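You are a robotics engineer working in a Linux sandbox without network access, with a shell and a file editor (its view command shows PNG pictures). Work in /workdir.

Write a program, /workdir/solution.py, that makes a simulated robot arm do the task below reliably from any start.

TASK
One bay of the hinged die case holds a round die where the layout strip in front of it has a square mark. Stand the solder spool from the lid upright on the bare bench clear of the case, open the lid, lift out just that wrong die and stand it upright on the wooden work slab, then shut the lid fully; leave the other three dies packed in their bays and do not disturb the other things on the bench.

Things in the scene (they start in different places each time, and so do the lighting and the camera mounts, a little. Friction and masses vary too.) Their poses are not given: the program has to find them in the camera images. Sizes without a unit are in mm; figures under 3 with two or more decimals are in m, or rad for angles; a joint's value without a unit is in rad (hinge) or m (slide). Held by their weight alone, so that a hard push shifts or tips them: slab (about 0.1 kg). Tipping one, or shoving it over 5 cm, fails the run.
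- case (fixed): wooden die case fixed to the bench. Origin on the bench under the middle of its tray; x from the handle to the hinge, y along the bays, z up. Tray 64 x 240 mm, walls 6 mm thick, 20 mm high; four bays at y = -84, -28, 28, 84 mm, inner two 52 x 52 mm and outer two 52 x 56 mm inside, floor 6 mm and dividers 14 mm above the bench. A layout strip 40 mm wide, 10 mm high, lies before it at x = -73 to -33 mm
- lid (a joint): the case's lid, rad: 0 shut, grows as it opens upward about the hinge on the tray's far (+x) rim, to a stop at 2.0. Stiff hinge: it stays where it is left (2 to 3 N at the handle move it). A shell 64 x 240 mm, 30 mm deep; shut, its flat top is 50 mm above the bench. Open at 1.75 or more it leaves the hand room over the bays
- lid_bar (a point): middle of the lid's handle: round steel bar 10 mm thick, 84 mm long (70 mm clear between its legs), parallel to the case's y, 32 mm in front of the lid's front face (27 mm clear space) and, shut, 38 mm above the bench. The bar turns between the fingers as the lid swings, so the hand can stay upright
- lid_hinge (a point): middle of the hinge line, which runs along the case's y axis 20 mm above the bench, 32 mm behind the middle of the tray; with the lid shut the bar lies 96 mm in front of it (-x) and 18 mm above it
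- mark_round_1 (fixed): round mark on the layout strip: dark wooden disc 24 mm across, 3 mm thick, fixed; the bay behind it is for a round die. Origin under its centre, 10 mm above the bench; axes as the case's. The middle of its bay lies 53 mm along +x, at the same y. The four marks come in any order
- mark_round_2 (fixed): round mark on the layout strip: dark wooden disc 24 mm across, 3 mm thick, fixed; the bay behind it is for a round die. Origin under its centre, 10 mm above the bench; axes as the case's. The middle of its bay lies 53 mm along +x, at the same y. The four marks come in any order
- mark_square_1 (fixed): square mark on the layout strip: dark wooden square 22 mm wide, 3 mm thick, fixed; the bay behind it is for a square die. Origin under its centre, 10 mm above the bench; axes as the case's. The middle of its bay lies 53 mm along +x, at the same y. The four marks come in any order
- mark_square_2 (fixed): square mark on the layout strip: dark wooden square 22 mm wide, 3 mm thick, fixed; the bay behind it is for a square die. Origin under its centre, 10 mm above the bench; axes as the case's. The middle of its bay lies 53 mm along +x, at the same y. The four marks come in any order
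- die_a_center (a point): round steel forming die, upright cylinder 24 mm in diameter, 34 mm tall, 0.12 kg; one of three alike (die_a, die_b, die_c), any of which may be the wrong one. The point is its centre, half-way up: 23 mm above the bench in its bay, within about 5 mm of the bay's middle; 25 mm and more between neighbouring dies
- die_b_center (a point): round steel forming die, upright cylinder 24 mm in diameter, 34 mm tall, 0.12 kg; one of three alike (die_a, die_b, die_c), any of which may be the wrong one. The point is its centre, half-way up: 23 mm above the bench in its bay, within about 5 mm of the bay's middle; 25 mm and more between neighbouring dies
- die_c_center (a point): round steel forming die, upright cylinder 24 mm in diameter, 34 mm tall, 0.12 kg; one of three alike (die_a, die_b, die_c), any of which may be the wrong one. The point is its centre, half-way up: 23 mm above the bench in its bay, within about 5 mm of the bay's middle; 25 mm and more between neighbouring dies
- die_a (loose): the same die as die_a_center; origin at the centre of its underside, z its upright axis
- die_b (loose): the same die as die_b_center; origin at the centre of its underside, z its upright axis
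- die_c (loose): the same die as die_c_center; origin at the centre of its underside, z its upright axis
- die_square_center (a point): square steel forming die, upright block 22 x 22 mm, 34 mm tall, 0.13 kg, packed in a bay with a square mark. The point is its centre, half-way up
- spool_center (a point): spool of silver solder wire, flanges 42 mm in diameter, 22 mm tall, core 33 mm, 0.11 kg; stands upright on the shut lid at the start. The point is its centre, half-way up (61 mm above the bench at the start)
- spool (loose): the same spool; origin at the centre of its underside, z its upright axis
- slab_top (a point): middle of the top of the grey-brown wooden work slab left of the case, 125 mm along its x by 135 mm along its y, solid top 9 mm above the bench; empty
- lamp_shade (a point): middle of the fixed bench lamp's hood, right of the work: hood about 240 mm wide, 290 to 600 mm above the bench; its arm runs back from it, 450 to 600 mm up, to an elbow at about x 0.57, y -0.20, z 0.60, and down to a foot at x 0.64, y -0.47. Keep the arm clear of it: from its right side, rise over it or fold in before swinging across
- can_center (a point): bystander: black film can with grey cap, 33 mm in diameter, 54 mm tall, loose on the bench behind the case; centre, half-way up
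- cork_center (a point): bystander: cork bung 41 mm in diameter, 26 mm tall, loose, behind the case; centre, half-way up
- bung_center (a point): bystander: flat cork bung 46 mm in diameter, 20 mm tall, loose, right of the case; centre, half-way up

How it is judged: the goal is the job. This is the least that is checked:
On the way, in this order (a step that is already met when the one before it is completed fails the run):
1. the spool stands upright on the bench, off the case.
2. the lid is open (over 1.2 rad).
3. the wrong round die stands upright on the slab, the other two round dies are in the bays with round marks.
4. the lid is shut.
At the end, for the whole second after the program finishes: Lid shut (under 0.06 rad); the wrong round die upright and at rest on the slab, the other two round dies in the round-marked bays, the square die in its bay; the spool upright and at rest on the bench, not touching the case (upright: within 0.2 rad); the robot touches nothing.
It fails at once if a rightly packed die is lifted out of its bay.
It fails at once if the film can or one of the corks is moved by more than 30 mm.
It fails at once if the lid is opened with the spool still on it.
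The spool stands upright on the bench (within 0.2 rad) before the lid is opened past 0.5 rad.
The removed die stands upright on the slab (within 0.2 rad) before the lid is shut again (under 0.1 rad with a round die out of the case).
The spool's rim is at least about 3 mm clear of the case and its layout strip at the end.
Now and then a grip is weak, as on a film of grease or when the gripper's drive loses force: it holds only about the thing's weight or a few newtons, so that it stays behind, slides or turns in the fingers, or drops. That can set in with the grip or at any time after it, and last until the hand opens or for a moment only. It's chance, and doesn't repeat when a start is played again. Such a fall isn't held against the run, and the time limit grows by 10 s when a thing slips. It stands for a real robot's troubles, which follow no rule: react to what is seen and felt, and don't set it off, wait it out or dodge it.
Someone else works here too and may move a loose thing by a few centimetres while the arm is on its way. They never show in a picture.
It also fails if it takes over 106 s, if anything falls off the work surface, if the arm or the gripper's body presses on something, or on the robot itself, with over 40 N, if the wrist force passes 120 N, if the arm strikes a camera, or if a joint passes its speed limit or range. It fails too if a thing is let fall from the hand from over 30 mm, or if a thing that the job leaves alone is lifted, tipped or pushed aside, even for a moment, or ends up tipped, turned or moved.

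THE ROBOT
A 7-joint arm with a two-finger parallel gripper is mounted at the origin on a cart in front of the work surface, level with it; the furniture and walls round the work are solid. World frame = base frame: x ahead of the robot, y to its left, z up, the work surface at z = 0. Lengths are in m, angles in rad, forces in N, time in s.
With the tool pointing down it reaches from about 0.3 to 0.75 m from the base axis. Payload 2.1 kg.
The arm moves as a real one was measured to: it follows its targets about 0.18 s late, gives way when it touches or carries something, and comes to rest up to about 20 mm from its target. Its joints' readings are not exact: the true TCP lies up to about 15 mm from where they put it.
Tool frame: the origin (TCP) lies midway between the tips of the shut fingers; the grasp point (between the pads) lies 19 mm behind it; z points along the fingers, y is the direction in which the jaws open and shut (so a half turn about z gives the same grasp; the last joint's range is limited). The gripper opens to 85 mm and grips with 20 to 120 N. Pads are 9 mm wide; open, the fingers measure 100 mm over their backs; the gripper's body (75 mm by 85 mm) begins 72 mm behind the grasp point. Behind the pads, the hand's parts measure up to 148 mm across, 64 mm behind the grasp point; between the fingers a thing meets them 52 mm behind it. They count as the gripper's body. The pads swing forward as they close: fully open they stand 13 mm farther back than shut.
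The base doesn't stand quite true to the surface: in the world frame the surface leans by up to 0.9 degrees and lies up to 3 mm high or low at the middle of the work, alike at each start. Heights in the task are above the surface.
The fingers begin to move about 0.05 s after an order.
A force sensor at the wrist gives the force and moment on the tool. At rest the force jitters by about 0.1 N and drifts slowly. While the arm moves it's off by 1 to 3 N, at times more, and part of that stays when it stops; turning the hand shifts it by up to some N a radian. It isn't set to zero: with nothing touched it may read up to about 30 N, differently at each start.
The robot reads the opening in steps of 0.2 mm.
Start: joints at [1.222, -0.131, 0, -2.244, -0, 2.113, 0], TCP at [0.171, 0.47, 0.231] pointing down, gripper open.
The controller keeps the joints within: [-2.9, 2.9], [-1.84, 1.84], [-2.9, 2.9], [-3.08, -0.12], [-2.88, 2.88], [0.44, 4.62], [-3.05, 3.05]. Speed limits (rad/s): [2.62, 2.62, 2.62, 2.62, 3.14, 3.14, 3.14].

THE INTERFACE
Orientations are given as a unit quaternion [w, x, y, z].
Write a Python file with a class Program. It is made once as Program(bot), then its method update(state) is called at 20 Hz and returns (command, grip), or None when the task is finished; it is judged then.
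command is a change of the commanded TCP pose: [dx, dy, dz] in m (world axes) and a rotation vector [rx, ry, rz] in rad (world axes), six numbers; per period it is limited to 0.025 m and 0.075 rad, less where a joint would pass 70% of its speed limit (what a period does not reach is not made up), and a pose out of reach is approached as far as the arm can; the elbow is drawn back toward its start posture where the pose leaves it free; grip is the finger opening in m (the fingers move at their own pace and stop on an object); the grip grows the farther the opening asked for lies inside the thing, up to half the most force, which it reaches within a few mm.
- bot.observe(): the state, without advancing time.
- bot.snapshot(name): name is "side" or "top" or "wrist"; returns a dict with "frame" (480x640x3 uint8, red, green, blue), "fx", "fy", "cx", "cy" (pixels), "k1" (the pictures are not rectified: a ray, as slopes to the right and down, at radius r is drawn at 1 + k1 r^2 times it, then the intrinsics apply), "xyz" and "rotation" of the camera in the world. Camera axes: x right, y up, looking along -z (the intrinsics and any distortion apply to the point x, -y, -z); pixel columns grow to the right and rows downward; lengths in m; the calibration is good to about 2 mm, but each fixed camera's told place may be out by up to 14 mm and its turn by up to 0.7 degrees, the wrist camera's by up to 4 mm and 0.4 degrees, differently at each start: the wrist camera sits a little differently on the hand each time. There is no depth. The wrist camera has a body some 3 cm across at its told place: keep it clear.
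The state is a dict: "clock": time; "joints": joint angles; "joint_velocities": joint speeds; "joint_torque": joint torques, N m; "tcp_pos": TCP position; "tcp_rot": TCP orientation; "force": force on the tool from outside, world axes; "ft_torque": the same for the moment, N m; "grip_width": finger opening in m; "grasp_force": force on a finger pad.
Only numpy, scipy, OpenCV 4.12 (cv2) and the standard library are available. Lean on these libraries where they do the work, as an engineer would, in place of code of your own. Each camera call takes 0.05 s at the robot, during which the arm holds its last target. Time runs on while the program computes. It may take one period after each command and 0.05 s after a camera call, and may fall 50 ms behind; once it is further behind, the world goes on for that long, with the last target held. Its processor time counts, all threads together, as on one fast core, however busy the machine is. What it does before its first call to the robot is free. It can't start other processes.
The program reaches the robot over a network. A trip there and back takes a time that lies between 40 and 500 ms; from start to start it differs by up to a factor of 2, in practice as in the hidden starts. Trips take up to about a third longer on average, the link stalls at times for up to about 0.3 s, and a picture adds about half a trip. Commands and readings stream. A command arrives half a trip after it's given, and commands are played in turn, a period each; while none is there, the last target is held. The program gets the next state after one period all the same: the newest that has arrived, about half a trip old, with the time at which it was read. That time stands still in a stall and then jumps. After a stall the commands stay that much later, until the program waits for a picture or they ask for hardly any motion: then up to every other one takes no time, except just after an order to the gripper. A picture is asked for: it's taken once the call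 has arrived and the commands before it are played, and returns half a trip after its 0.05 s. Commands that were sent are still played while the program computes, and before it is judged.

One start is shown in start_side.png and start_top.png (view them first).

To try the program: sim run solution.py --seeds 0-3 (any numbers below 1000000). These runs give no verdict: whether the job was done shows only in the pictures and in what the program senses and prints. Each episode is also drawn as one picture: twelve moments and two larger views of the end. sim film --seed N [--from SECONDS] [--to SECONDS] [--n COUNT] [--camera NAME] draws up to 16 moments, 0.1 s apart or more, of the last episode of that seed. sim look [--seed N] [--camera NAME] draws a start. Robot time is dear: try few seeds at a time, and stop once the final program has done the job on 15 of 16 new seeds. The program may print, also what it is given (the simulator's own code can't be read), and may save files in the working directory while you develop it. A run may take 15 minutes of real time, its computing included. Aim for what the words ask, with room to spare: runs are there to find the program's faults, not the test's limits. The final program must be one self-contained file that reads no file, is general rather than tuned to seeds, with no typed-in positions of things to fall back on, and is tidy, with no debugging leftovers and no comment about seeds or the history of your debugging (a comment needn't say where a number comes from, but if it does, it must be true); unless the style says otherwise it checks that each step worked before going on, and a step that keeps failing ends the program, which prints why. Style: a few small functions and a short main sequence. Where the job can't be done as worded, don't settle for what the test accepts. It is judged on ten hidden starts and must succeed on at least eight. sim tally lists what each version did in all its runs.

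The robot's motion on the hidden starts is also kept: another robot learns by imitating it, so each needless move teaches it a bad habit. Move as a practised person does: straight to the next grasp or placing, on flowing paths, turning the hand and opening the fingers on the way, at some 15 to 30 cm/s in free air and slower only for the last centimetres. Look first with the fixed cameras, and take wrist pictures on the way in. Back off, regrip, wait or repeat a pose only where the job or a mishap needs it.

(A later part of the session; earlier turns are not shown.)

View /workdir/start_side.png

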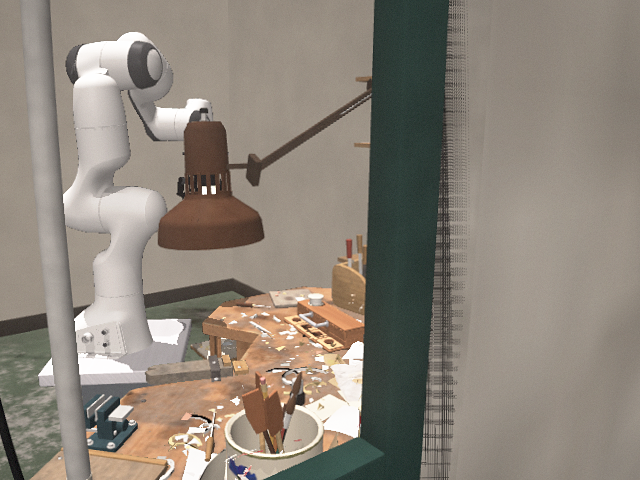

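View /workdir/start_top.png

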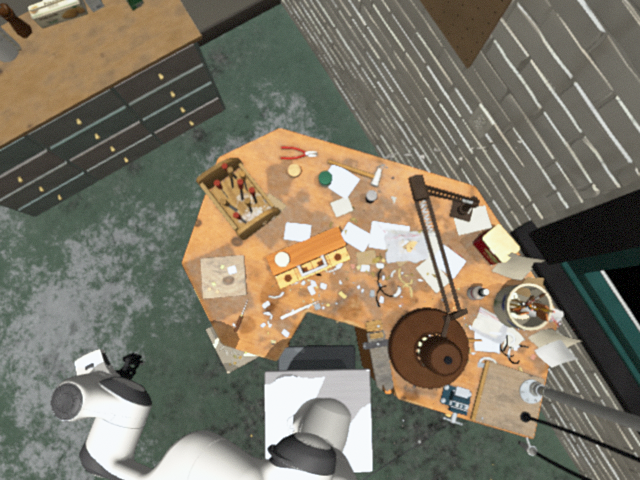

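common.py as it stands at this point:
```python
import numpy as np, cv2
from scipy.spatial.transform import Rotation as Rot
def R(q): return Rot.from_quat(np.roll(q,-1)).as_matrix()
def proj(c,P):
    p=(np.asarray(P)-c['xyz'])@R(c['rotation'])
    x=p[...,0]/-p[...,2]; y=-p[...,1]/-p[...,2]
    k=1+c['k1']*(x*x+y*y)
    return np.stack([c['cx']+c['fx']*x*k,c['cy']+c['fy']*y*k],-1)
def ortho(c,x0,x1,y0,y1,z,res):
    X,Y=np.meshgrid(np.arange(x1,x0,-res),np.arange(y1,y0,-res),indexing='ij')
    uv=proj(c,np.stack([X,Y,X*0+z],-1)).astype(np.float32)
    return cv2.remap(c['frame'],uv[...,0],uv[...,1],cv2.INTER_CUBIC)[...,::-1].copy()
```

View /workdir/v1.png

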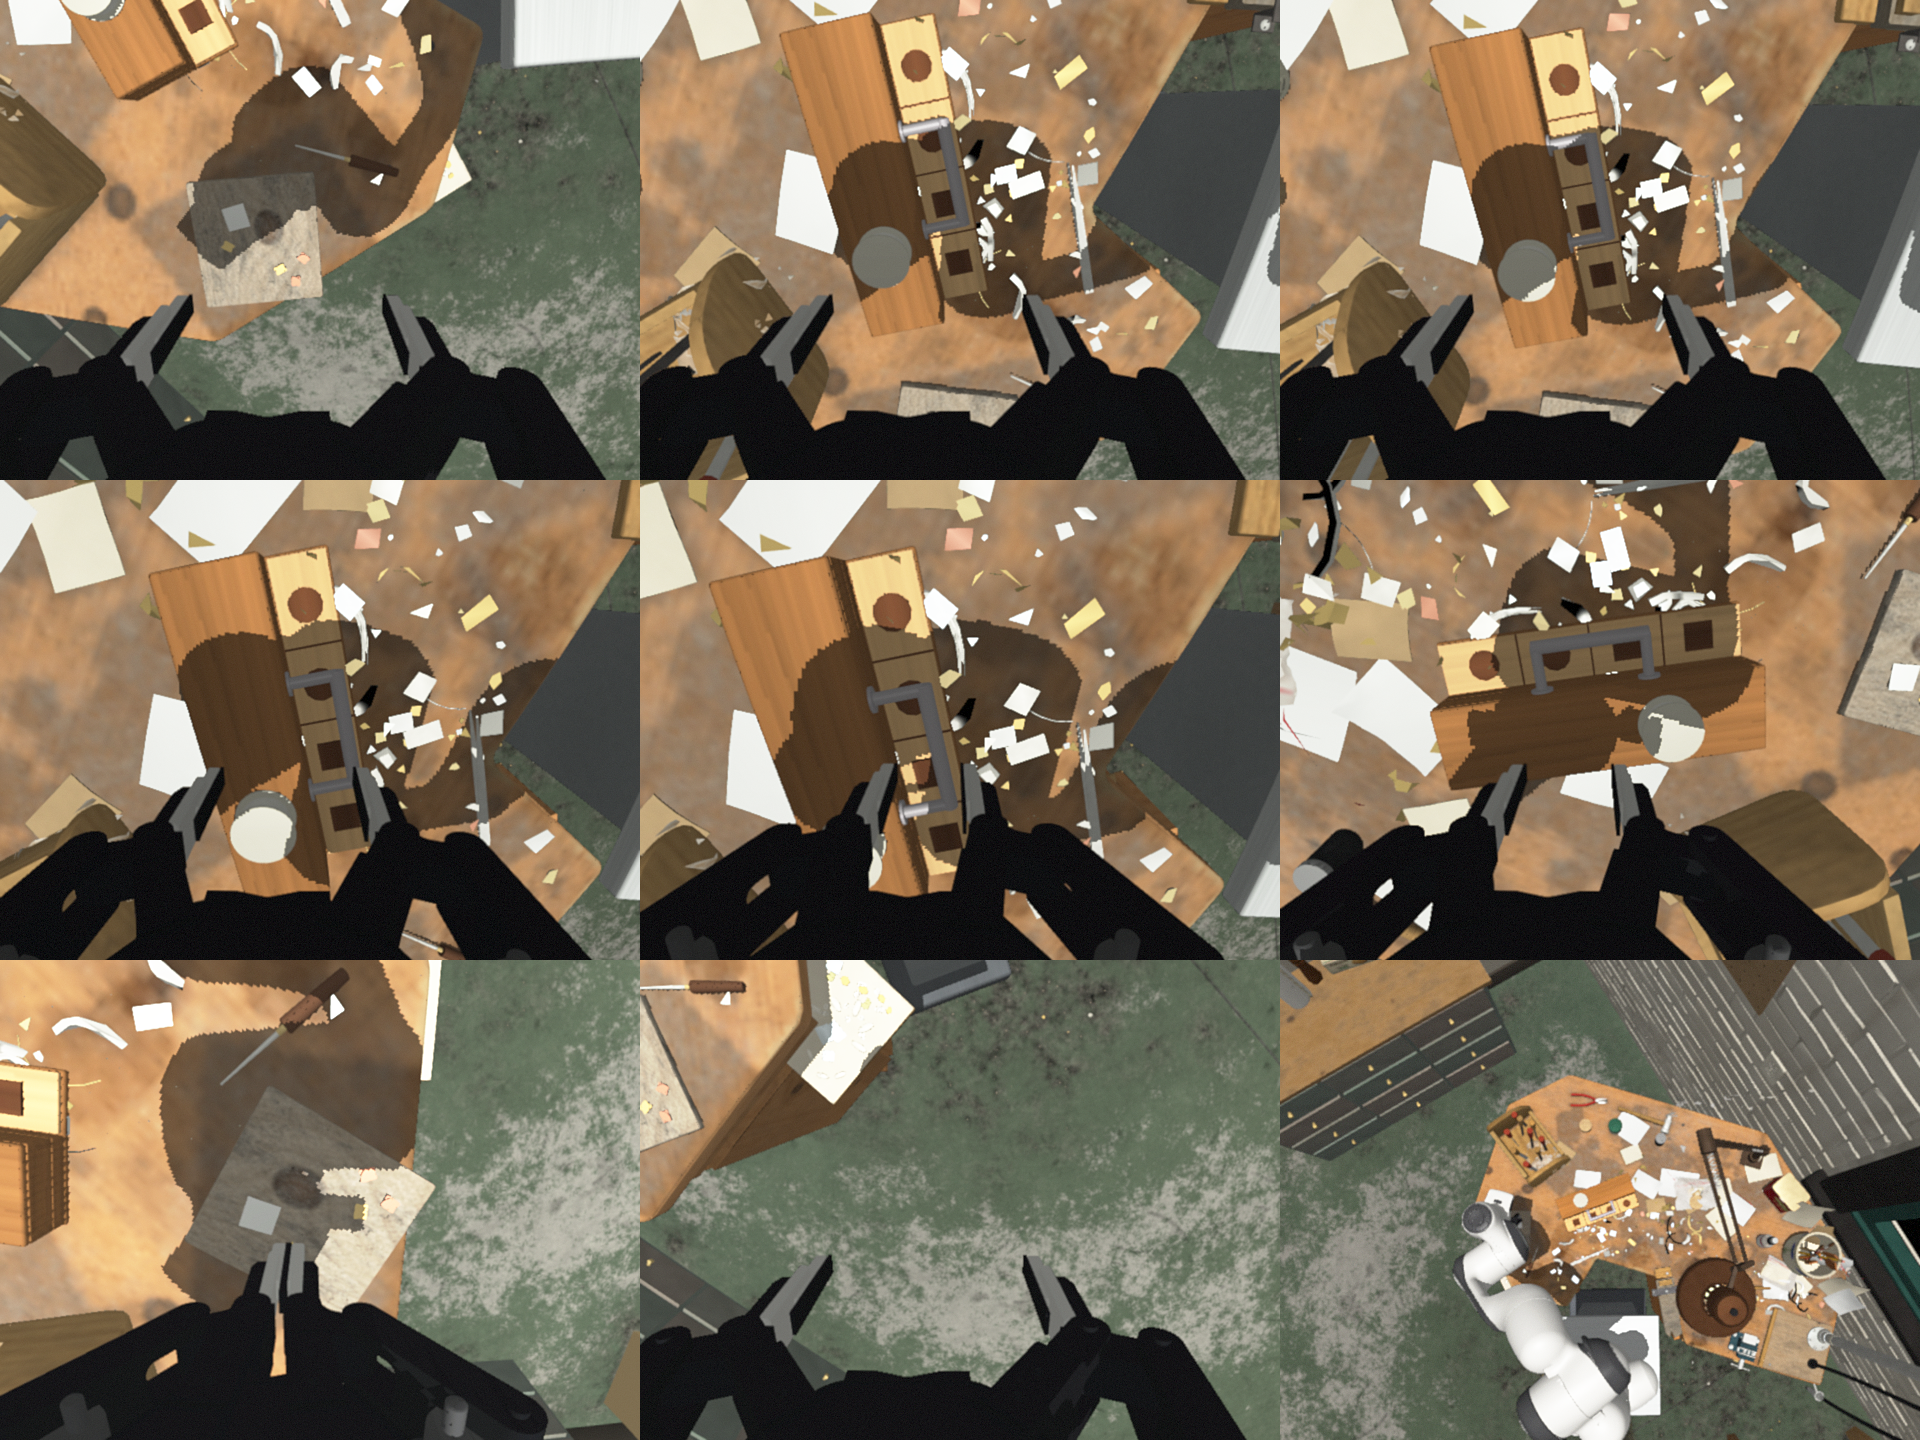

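```bash
cd /workdir; cat >> common.py <<'E'
DH=[(0,.333,0),(0,0,-1),(0,.316,1),(.0825,0,1),(-.0825,.384,-1),(0,0,1),(.088,0,1)]
def fk(q):
    T=np.eye(4);ax=[];o=[]
    for (a,d,s),t in zip(DH,q):
        A=np.eye(4);A[:3,:3]=Rot.from_euler('XZ',[s*np.pi/2,t]).as_matrix();A[:3,3]=[a,-s*d,d*(s==0)]
        T=T@A;ax.append(T[:3,2]);o.append(T[:3,3])
    return T,np.array(ax),np.array(o)
def jac(q,p):
    T,ax,o=fk(q); return np.vstack([np.cross(ax,p-o).T,ax.T])
E
python3 -c "
from common import *
import pickle
np.set_printoptions(precision=1,suppress=True,linewidth=200)
log,pics=pickle.load(open(f'd1/0.pkl','rb'))
for i in (0,85,200,390):
  st=log[i][0];T,_,_=fk(st['joints']);print(1e3*T[:3,:3].T@(st['tcp_pos']-T[:3,3]),Rot.from_matrix(T[:3,:3].T@R(st['tcp_rot'])).as_rotvec()*57.3)
for i in list(range(0,395,4)):
  st,p,r,g=log[i]
  J=jac(st['joints'],st['tcp_pos'])
  _,p,r,_=log[max(i-6,0)]
  e=np.r_[st['tcp_pos']-p,Rot.from_matrix(R(st['tcp_rot'])@r.T).as_rotvec()]
  print(i,np.linalg.pinv(J)@e*1e3,np.round(st['joint_velocities']*100).astype(int),np.round(st['joints']*57.3).astype(int))
"
```

```text
[ -0.   -0.  298.4] [ 0. -0. -0.]
[  0.   -0.  298.4] [-0.  0. -0.]
[  0.    0.  298.4] [-0.  0.  0.]
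[  0.   -0.  298.4] [ 0. -0.  0.]
0 [0. 0. 0. 0. 0. 0. 0.] [0 0 0 0 0 0 0] [  70   -7    0 -129    0  121    0]
4 [-0. -0. -0.  0.  0. -0. -0.] [0 0 0 0 0 0 0] [  70   -7    0 -129    0  121    0]
8 [ 1.9  4.1  2.9  4.7  0.7 -0.8  9.1] [ 0  0 -4 -1  0  0  0] [  70   -7    0 -129    0  121    0]
12 [ 9.2 31.5 12.5 29.6  6.6 -6.3 36.8] [-13  -3 -17  -9   0   0 -40] [  69   -7   -1 -129    0  121   -2]
16 [ 10.1  51.6  12.8  46.6  15.  -13.7  41.1] [-24 -17 -28 -19  -6   0 -67] [  67   -8   -4 -131    0  121   -9]
20 [  9.1  49.8  11.4  46.8  18.3 -18.3  41.8] [-29 -19 -32 -19 -10   2 -79] [  64  -11   -7 -133   -1  121  -17]
24 [  8.9  38.7  10.9  36.9  20.4 -18.1  41.9] [-31 -10 -32 -10  -9   3 -82] [  61  -12  -11 -135   -2  121  -26]
28 [  6.3  27.8   6.4  25.2  21.1 -15.9  33. ] [-29   0 -27   0  -5   3 -75] [  57  -13  -15 -135   -3  122  -36]
32 [  5.7  10.5   6.6   8.1  21.9 -12.1  33.5] [-25   0 -17   0  -1   3 -58] [  54  -13  -17 -135   -4  122  -43]
36 [-2.4 -7.  -5.6 -7.5 16.6 -7.6  4.3] [ 0  0  0  0  0  0 -1] [  51  -13  -18 -135   -4  123  -50]
40 [ 2.3 -8.2  1.6 -7.3 18.  -9.4 15.8] [ -7   1   1   0   0   0 -13] [  51  -13  -18 -135   -4  123  -50]
44 [  8.    0.4   8.2   9.1  21.9 -18.8  26.4] [-31   2  -1  -4  -1   6 -48] [  49  -13  -18 -135   -4  123  -54]
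48 [ 10.9   3.6  13.1  15.9  23.4 -23.7  38.4] [-33   3 -18  -9  -4  12 -70] [  45  -12  -20 -136   -4  124  -60]
52 [  7.7  -1.9   9.2  10.4  23.  -23.4  33.6] [-34   9 -22  -4   0  14 -82] [  41  -12  -22 -137   -4  125  -69]
56 [  6.6 -12.4  11.5   0.9  17.3 -22.9  40.9] [-33  15 -19   0   0  15 -77] [  37  -10  -24 -137   -4  127  -78]
60 [  2.2 -24.   10.9 -18.4   0.1 -14.1  42.7] [-29  16  -9   1   0  13 -60] [  34   -9  -26 -137   -4  129  -86]
64 [ -5.3 -10.2  -1.9 -14.7 -10.3  -7.8  12.1] [0 1 2 1 0 0 0] [  30   -6  -26 -136   -4  130  -93]
68 [ -0.8 -15.1   4.5 -17.1 -12.   -9.4  25. ] [-11   0  12   0   1   0   0] [  30   -6  -26 -136   -4  130  -93]
72 [ -0.8 -16.    4.6 -17.  -12.1  -9.6  25.9] [-15   0  14   0   2   0  -1] [  28   -6  -24 -136   -3  130  -93]
76 [ -1.  -16.    4.2 -17.  -12.   -9.6  25.5] [-13   1  14   0   2   0  -2] [  26   -6  -23 -136   -3  130  -93]
80 [ -0.8 -15.7   4.2 -17.  -11.8  -9.7  25.5] [-13   0  13   0   2   0  -1] [  25   -6  -21 -136   -3  130  -94]
84 [ -0.7 -15.4   4.1 -16.9 -11.7  -9.8  25.5] [-12   0  12   0   1   0  -1] [  23   -6  -20 -136   -3  130  -94]
88 [ -0.4 -15.    4.2 -16.9 -11.7 -10.   25.6] [0 0 0 0 0 0 0] [  21   -6  -17 -136   -3  130  -94]
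92 [ -0.4 -14.8   4.1 -16.9 -11.6 -10.   25.3] [-4  1  4  0  1  0 -2] [  21   -6  -17 -136   -3  130  -94]
96 [  0.9 -24.9   5.6 -17.8 -12.8 -16.5  28.4] [-12  12   4   0   6  14 -12] [  20   -5  -16 -136   -2  131  -95]
100 [  2.3 -36.2   5.7 -22.3 -15.8 -20.7  32.3] [-16  25   2   0   9  24 -18] [  18   -3  -16 -136   -1  133  -96]
104 [  2.7 -32.9   2.5 -26.7 -17.5 -15.6  31.6] [-14  26   5   4   8  18 -15] [  16    0  -15 -136    0  135  -98]
108 [  2.3 -16.4  -0.2 -21.5 -16.3 -10.   28. ] [-10  11   8   5   1   4  -3] [  15    2  -15 -135    0  137 -100]
112 [  2.6  -8.8   0.  -15.8 -14.5  -8.6  26.1] [-7  0  9  2  0  0  0] [  14    3  -14 -135    0  137 -100]
116 [  3.2  -8.6   0.7 -13.8 -13.2  -8.7  25.2] [-8  0  8  0  0  0  0] [  13    3  -13 -135    0  137 -100]
120 [  2.9  -8.4   0.6 -13.7 -11.9  -8.6  24.2] [-7  0  7  0  0  0  0] [  12    3  -12 -135    0  137 -100]
124 [  2.8  -8.3   0.7 -13.7 -10.7  -8.7  23.3] [-7  0  7  0  0  0  0] [  11    3  -11 -135    0  137 -100]
128 [  2.7  -8.    0.8 -13.7  -8.5  -8.7  21.8] [-2  0  1  0  0  0  0] [  10    3  -10 -135    0  137 -100]
132 [  2.7  -8.    0.9 -13.6  -8.3  -8.6  21.6] [-2  0  2  0  0  0  0] [  10    3  -10 -135    0  137 -100]
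136 [  3.2   2.8   1.6   9.2  -5.3 -21.6  22.5] [-6  0  4 -3  0  0  0] [   9    3   -9 -135    0  137 -100]
140 [  3.   25.7   2.1  37.4   0.2 -32.8  21.7] [ -7   0   3 -19   0  16  -3] [   8    3   -9 -136    0  138 -100]
144 [  2.5  42.2   2.2  44.5   5.2 -29.4  18.8] [ -7  -6   3 -22   0  14  -3] [   8    3   -8 -139    0  140 -100]
148 [  2.   38.    1.9  34.4   7.5 -24.5  16.9] [-5 -6  4 -9  0  3 -1] [   7    2   -8 -140    0  141 -100]
152 [  2.1  29.6   2.   26.8   7.4 -22.9  16.8] [-4 -2  4 -1  0  0  0] [   7    1   -8 -141    0  141 -100]
156 [  2.3  28.2   2.2  26.6   7.2 -22.9  16.9] [-4  0  4  0  0  0  0] [   6    1   -7 -141    0  141 -100]
160 [  2.3  28.2   2.2  26.5   7.2 -22.9  16.9] [-4  0  4  0  0  0  0] [   6    1   -7 -141    0  141 -100]
164 [  2.3  28.2   2.2  26.5   7.1 -22.9  17. ] [-3  0  3  0  0  0  0] [   5    1   -6 -141    0  141 -100]
168 [  2.3  28.1   2.1  26.5   6.9 -22.9  17.1] [-1  0  1  0  0  0  0] [   5    1   -5 -141    0  141 -100]
172 [  2.3  28.2   2.2  26.5   6.9 -22.8  17.1] [-1  0  1  0  0  1  0] [   4    1   -5 -141    0  141 -100]
176 [  2.3  20.4   2.1  16.5   5.8 -19.6  17.8] [-2  0  2  0  0  0  0] [   4    1   -5 -141    0  141 -100]
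180 [  2.3  20.4   2.1  16.5   5.7 -19.5  17.8] [-3  0  2  0  0  0  0] [   4    1   -5 -141    0  141 -100]
184 [  2.3  20.4   2.1  16.5   5.8 -19.5  17.9] [-2  0  2  0  0  0  0] [   4    1   -5 -141    0  141 -100]
188 [  2.3  20.4   2.1  16.5   5.8 -19.5  17.9] [-2  0  2  0  0  0  0] [   3    1   -4 -141    0  141 -100]
192 [  2.3  12.6   2.    6.5   4.9 -16.1  18.4] [-2  0  2  0  0  1  0] [   3    1   -4 -141    0  141 -100]
196 [  2.3  12.6   2.1   6.5   4.9 -15.6  18.4] [-2  0  2  0  0  0  0] [   3    1   -4 -141    0  141 -100]
200 [  2.3  12.6   2.1   6.5   5.  -15.6  18.3] [-2  0  2  0  0  0  0] [   3    1   -4 -141    0  141 -100]
204 [  2.3  12.6   2.1   6.5   5.  -15.6  18.3] [-2  0  2  0  0  0  0] [   3    1   -3 -141    0  141 -100]
208 [  2.6  12.6   2.3   6.5   5.1 -15.6  18.2] [-1  0  2  0  0  0  0] [   2    1   -3 -141    0  141 -100]
212 [  1.6  12.7   1.5   6.7   5.  -15.6  12. ] [0 0 2 0 0 0 0] [   2    1   -3 -141    0  141 -100]
216 [  2.2  12.8   2.1   6.7   5.1 -15.6  12. ] [-1  0  1  0  0  0  0] [   2    1   -3 -141    0  141 -100]
220 [  1.9  12.8   1.8   6.7   5.1 -15.6  11.9] [-1  0  1  0  0  0  0] [   2    1   -3 -141    0  141 -100]
224 [  1.8  12.8   1.8   6.7   5.1 -15.6  11.9] [-1  0  1  0  0  0  0] [   2    1   -3 -141    0  141 -100]
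228 [  0.   12.8   0.1   6.8   5.1 -15.7   5.7] [0 0 3 0 0 0 0] [   2    1   -2 -141    0  141 -100]
232 [  1.7  12.9   1.7   6.8   5.1 -15.6   5.7] [0 0 1 0 0 0 0] [   2    1   -2 -141    0  141 -100]
236 [  1.6  12.8   1.6   6.8   5.1 -15.6   5.7] [-1  0  1  0  0  0  0] [   2    1   -2 -141    0  141 -100]
240 [  1.4  12.8   1.5   6.8   5.1 -15.6   5.6] [-1  0  1  0  0  0  0] [   2    1   -2 -141    0  141 -100]
244 [  1.4  12.9   1.5   6.8   5.1 -15.6   5.6] [0 0 1 0 0 0 0] [   2    1   -2 -141    0  141 -100]
248 [ 1.5 18.3  1.6  5.2  5.5 -7.6  5.3] [-1 -1  1  0  0  0  0] [   2    1   -2 -141    0  141 -100]
252 [ 1.5 17.6  1.6  5.2  5.5 -7.6  5.4] [-1  0  0  0  0  0  0] [   2    1   -2 -141    0  141 -100]
256 [ 1.5 17.6  1.6  5.2  5.5 -7.6  5.3] [-1  0  1  0  0  0  0] [   1    1   -2 -141    0  141 -100]
260 [ 1.5 17.6  1.6  5.2  5.5 -7.6  5.3] [0 0 1 0 0 0 0] [   1    1   -2 -141    0  141 -100]
264 [ 1.5 22.   1.6  3.5  5.9  0.5  5.1] [ 0 -2  0  0  0  0  0] [   1    1   -2 -141    0  141 -100]
268 [ 1.5 18.2  1.6  3.4  5.8  0.5  5.1] [ 0 -1  1  0  0  0  0] [   1    1   -2 -141    0  141 -100]
272 [ 1.5 17.7  1.6  3.4  5.8  0.4  5.1] [0 0 0 0 0 0 0] [   1    1   -2 -141    0  141 -100]
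276 [ 1.5 17.7  1.6  3.4  5.8  0.4  5.1] [0 0 0 0 0 0 0] [   1    1   -2 -141    0  141 -100]
280 [ 1.5 17.8  1.5  3.4  5.8  0.4  5.1] [0 0 0 0 0 0 0] [   1    1   -1 -141    0  141 -100]
284 [ -0.2  16.6   0.3  -2.    5.5   5.5 -24.1] [-1  0  0  1  0  0 37] [   1    1   -1 -141    0  141  -99]
288 [ -0.8  14.3  -0.  -10.5   5.5  19.2 -51.8] [ 0  0  1  6  0  0 81] [   1    1   -1 -140    0  141  -92]
292 [ -0.2  10.5   0.7 -16.7   5.8  30.3 -57.7] [  0   0   1  11   0  -9 111] [   1    1   -1 -139    0  140  -81]
296 [ -0.    5.4   1.1 -22.2   5.8  33.9 -76.1] [  0   0   1  13   0 -11 126] [   1    1   -1 -138    0  139  -68]
300 [  0.1  -0.8   1.1 -25.6   5.8  34.6 -69. ] [  0   0   1  13   0 -11 128] [   1    1   -1 -137    0  138  -53]
304 [  0.1  -7.4   1.1 -29.9   5.8  35.5 -67.9] [  0   0   1  12   0 -10 118] [   1    1   -1 -135    0  137  -38]
308 [ -0.  -13.5   0.9 -33.3   5.7  35.5 -62.4] [ 0  0  0 10  0 -8 94] [   1    1   -1 -134    0  135  -26]
312 [ -0.2 -17.9   0.7 -35.5   5.6  35.1 -57.4] [ 0  0  0  6  0 -5 59] [   1    1   -1 -133    0  135  -18]
316 [ -0.1 -19.6   0.4 -34.3   5.4  33.4 -36.4] [ 0  0  0  1  0 -1 14] [   1    1   -1 -132    0  134  -14]
320 [ -0.1 -18.8   0.4 -33.5   5.2  33.  -23.7] [0 1 0 0 0 0 2] [   1    1   -1 -132    0  134  -13]
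324 [ -0.  -18.1   0.4 -33.5   5.2  33.  -21.9] [0 0 0 0 0 0 0] [   1    1   -1 -132    0  134  -13]
328 [ -0.  -18.    0.4 -33.4   5.2  33.  -21.6] [0 0 0 0 0 0 0] [   1    1   -1 -132    0  134  -13]
332 [ -0.  -18.    0.4 -33.4   5.2  33.  -21.6] [0 0 0 0 0 0 0] [   1    1   -1 -132    0  134  -13]
336 [ -0.  -18.    0.4 -33.4   5.1  33.  -21.5] [0 0 0 0 0 0 0] [   1    1   -1 -132    0  134  -13]
340 [  0.  -18.    0.4 -33.4   5.2  33.  -21.6] [0 0 0 0 0 0 0] [   1    1   -1 -132    0  134  -13]
344 [ -4.6 -12.   -4.1 -21.5   5.9  26.5 -27.1] [ 1  1 11  0  0  0  5] [   1    1    0 -132    0  134  -12]
348 [ -9.2   0.8  -8.6   2.8   6.5   9.6 -31.1] [17  0 15 -6  0  0 16] [   2    1    1 -133    0  134  -11]
352 [ -9.2  10.1  -8.6  17.3   5.9 -11.9 -28.6] [ 25   0  20 -10   0   4  23] [   4    1    3 -134    0  134   -9]
356 [ -8.8   9.3  -8.2  17.7   6.2 -17.2 -27. ] [ 29   0  21 -11   0  11  26] [   7    1    6 -135    0  135   -6]
360 [ -6.3  -3.3  -5.5   6.9   9.8 -16.3 -25.3] [31  5 20 -4  0 10 27] [  11    1    8 -136    0  137   -3]
364 [ -7.8 -15.1  -5.7  -4.7  18.4 -13.9 -30. ] [30 11 16  0  0 11 24] [  14    2   10 -136    0  138    0]
368 [ -7.3 -25.   -2.5 -24.8  27.1  -2.6 -32.7] [26 12  9  3 -5  9 21] [  18    3   12 -136    0  139    3]
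372 [ -6.  -27.7   0.8 -32.4  27.4   2.  -30.8] [19 12  2  9 -4  2 12] [  20    5   12 -135    0  140    5]
376 [ -3.2 -20.9   4.6 -26.5  26.9   2.  -28.4] [4 5 0 4 0 0 1] [  22    6   12 -134   -1  140    5]
380 [ -2.8 -17.2   4.9 -22.9  25.8   2.1 -27.4] [ 5  0 -6  0  0  0  0] [  22    6   12 -134   -1  140    5]
384 [ -3.6 -16.9   3.5 -22.4  23.4   2.  -25.7] [ 7  0 -7  0  0  0  0] [  23    6   11 -134   -1  140    5]
388 [ -3.1 -16.6   3.4 -22.3  21.1   2.  -24.1] [ 7  0 -6  0  0  0  0] [  24    6   10 -134   -1  140    5]
392 [ -2.7 -16.4   3.2 -22.1  18.8   2.  -22.5] [ 6  0 -6  0  0  0  0] [  24    6   10 -134   -1  140    5]
```

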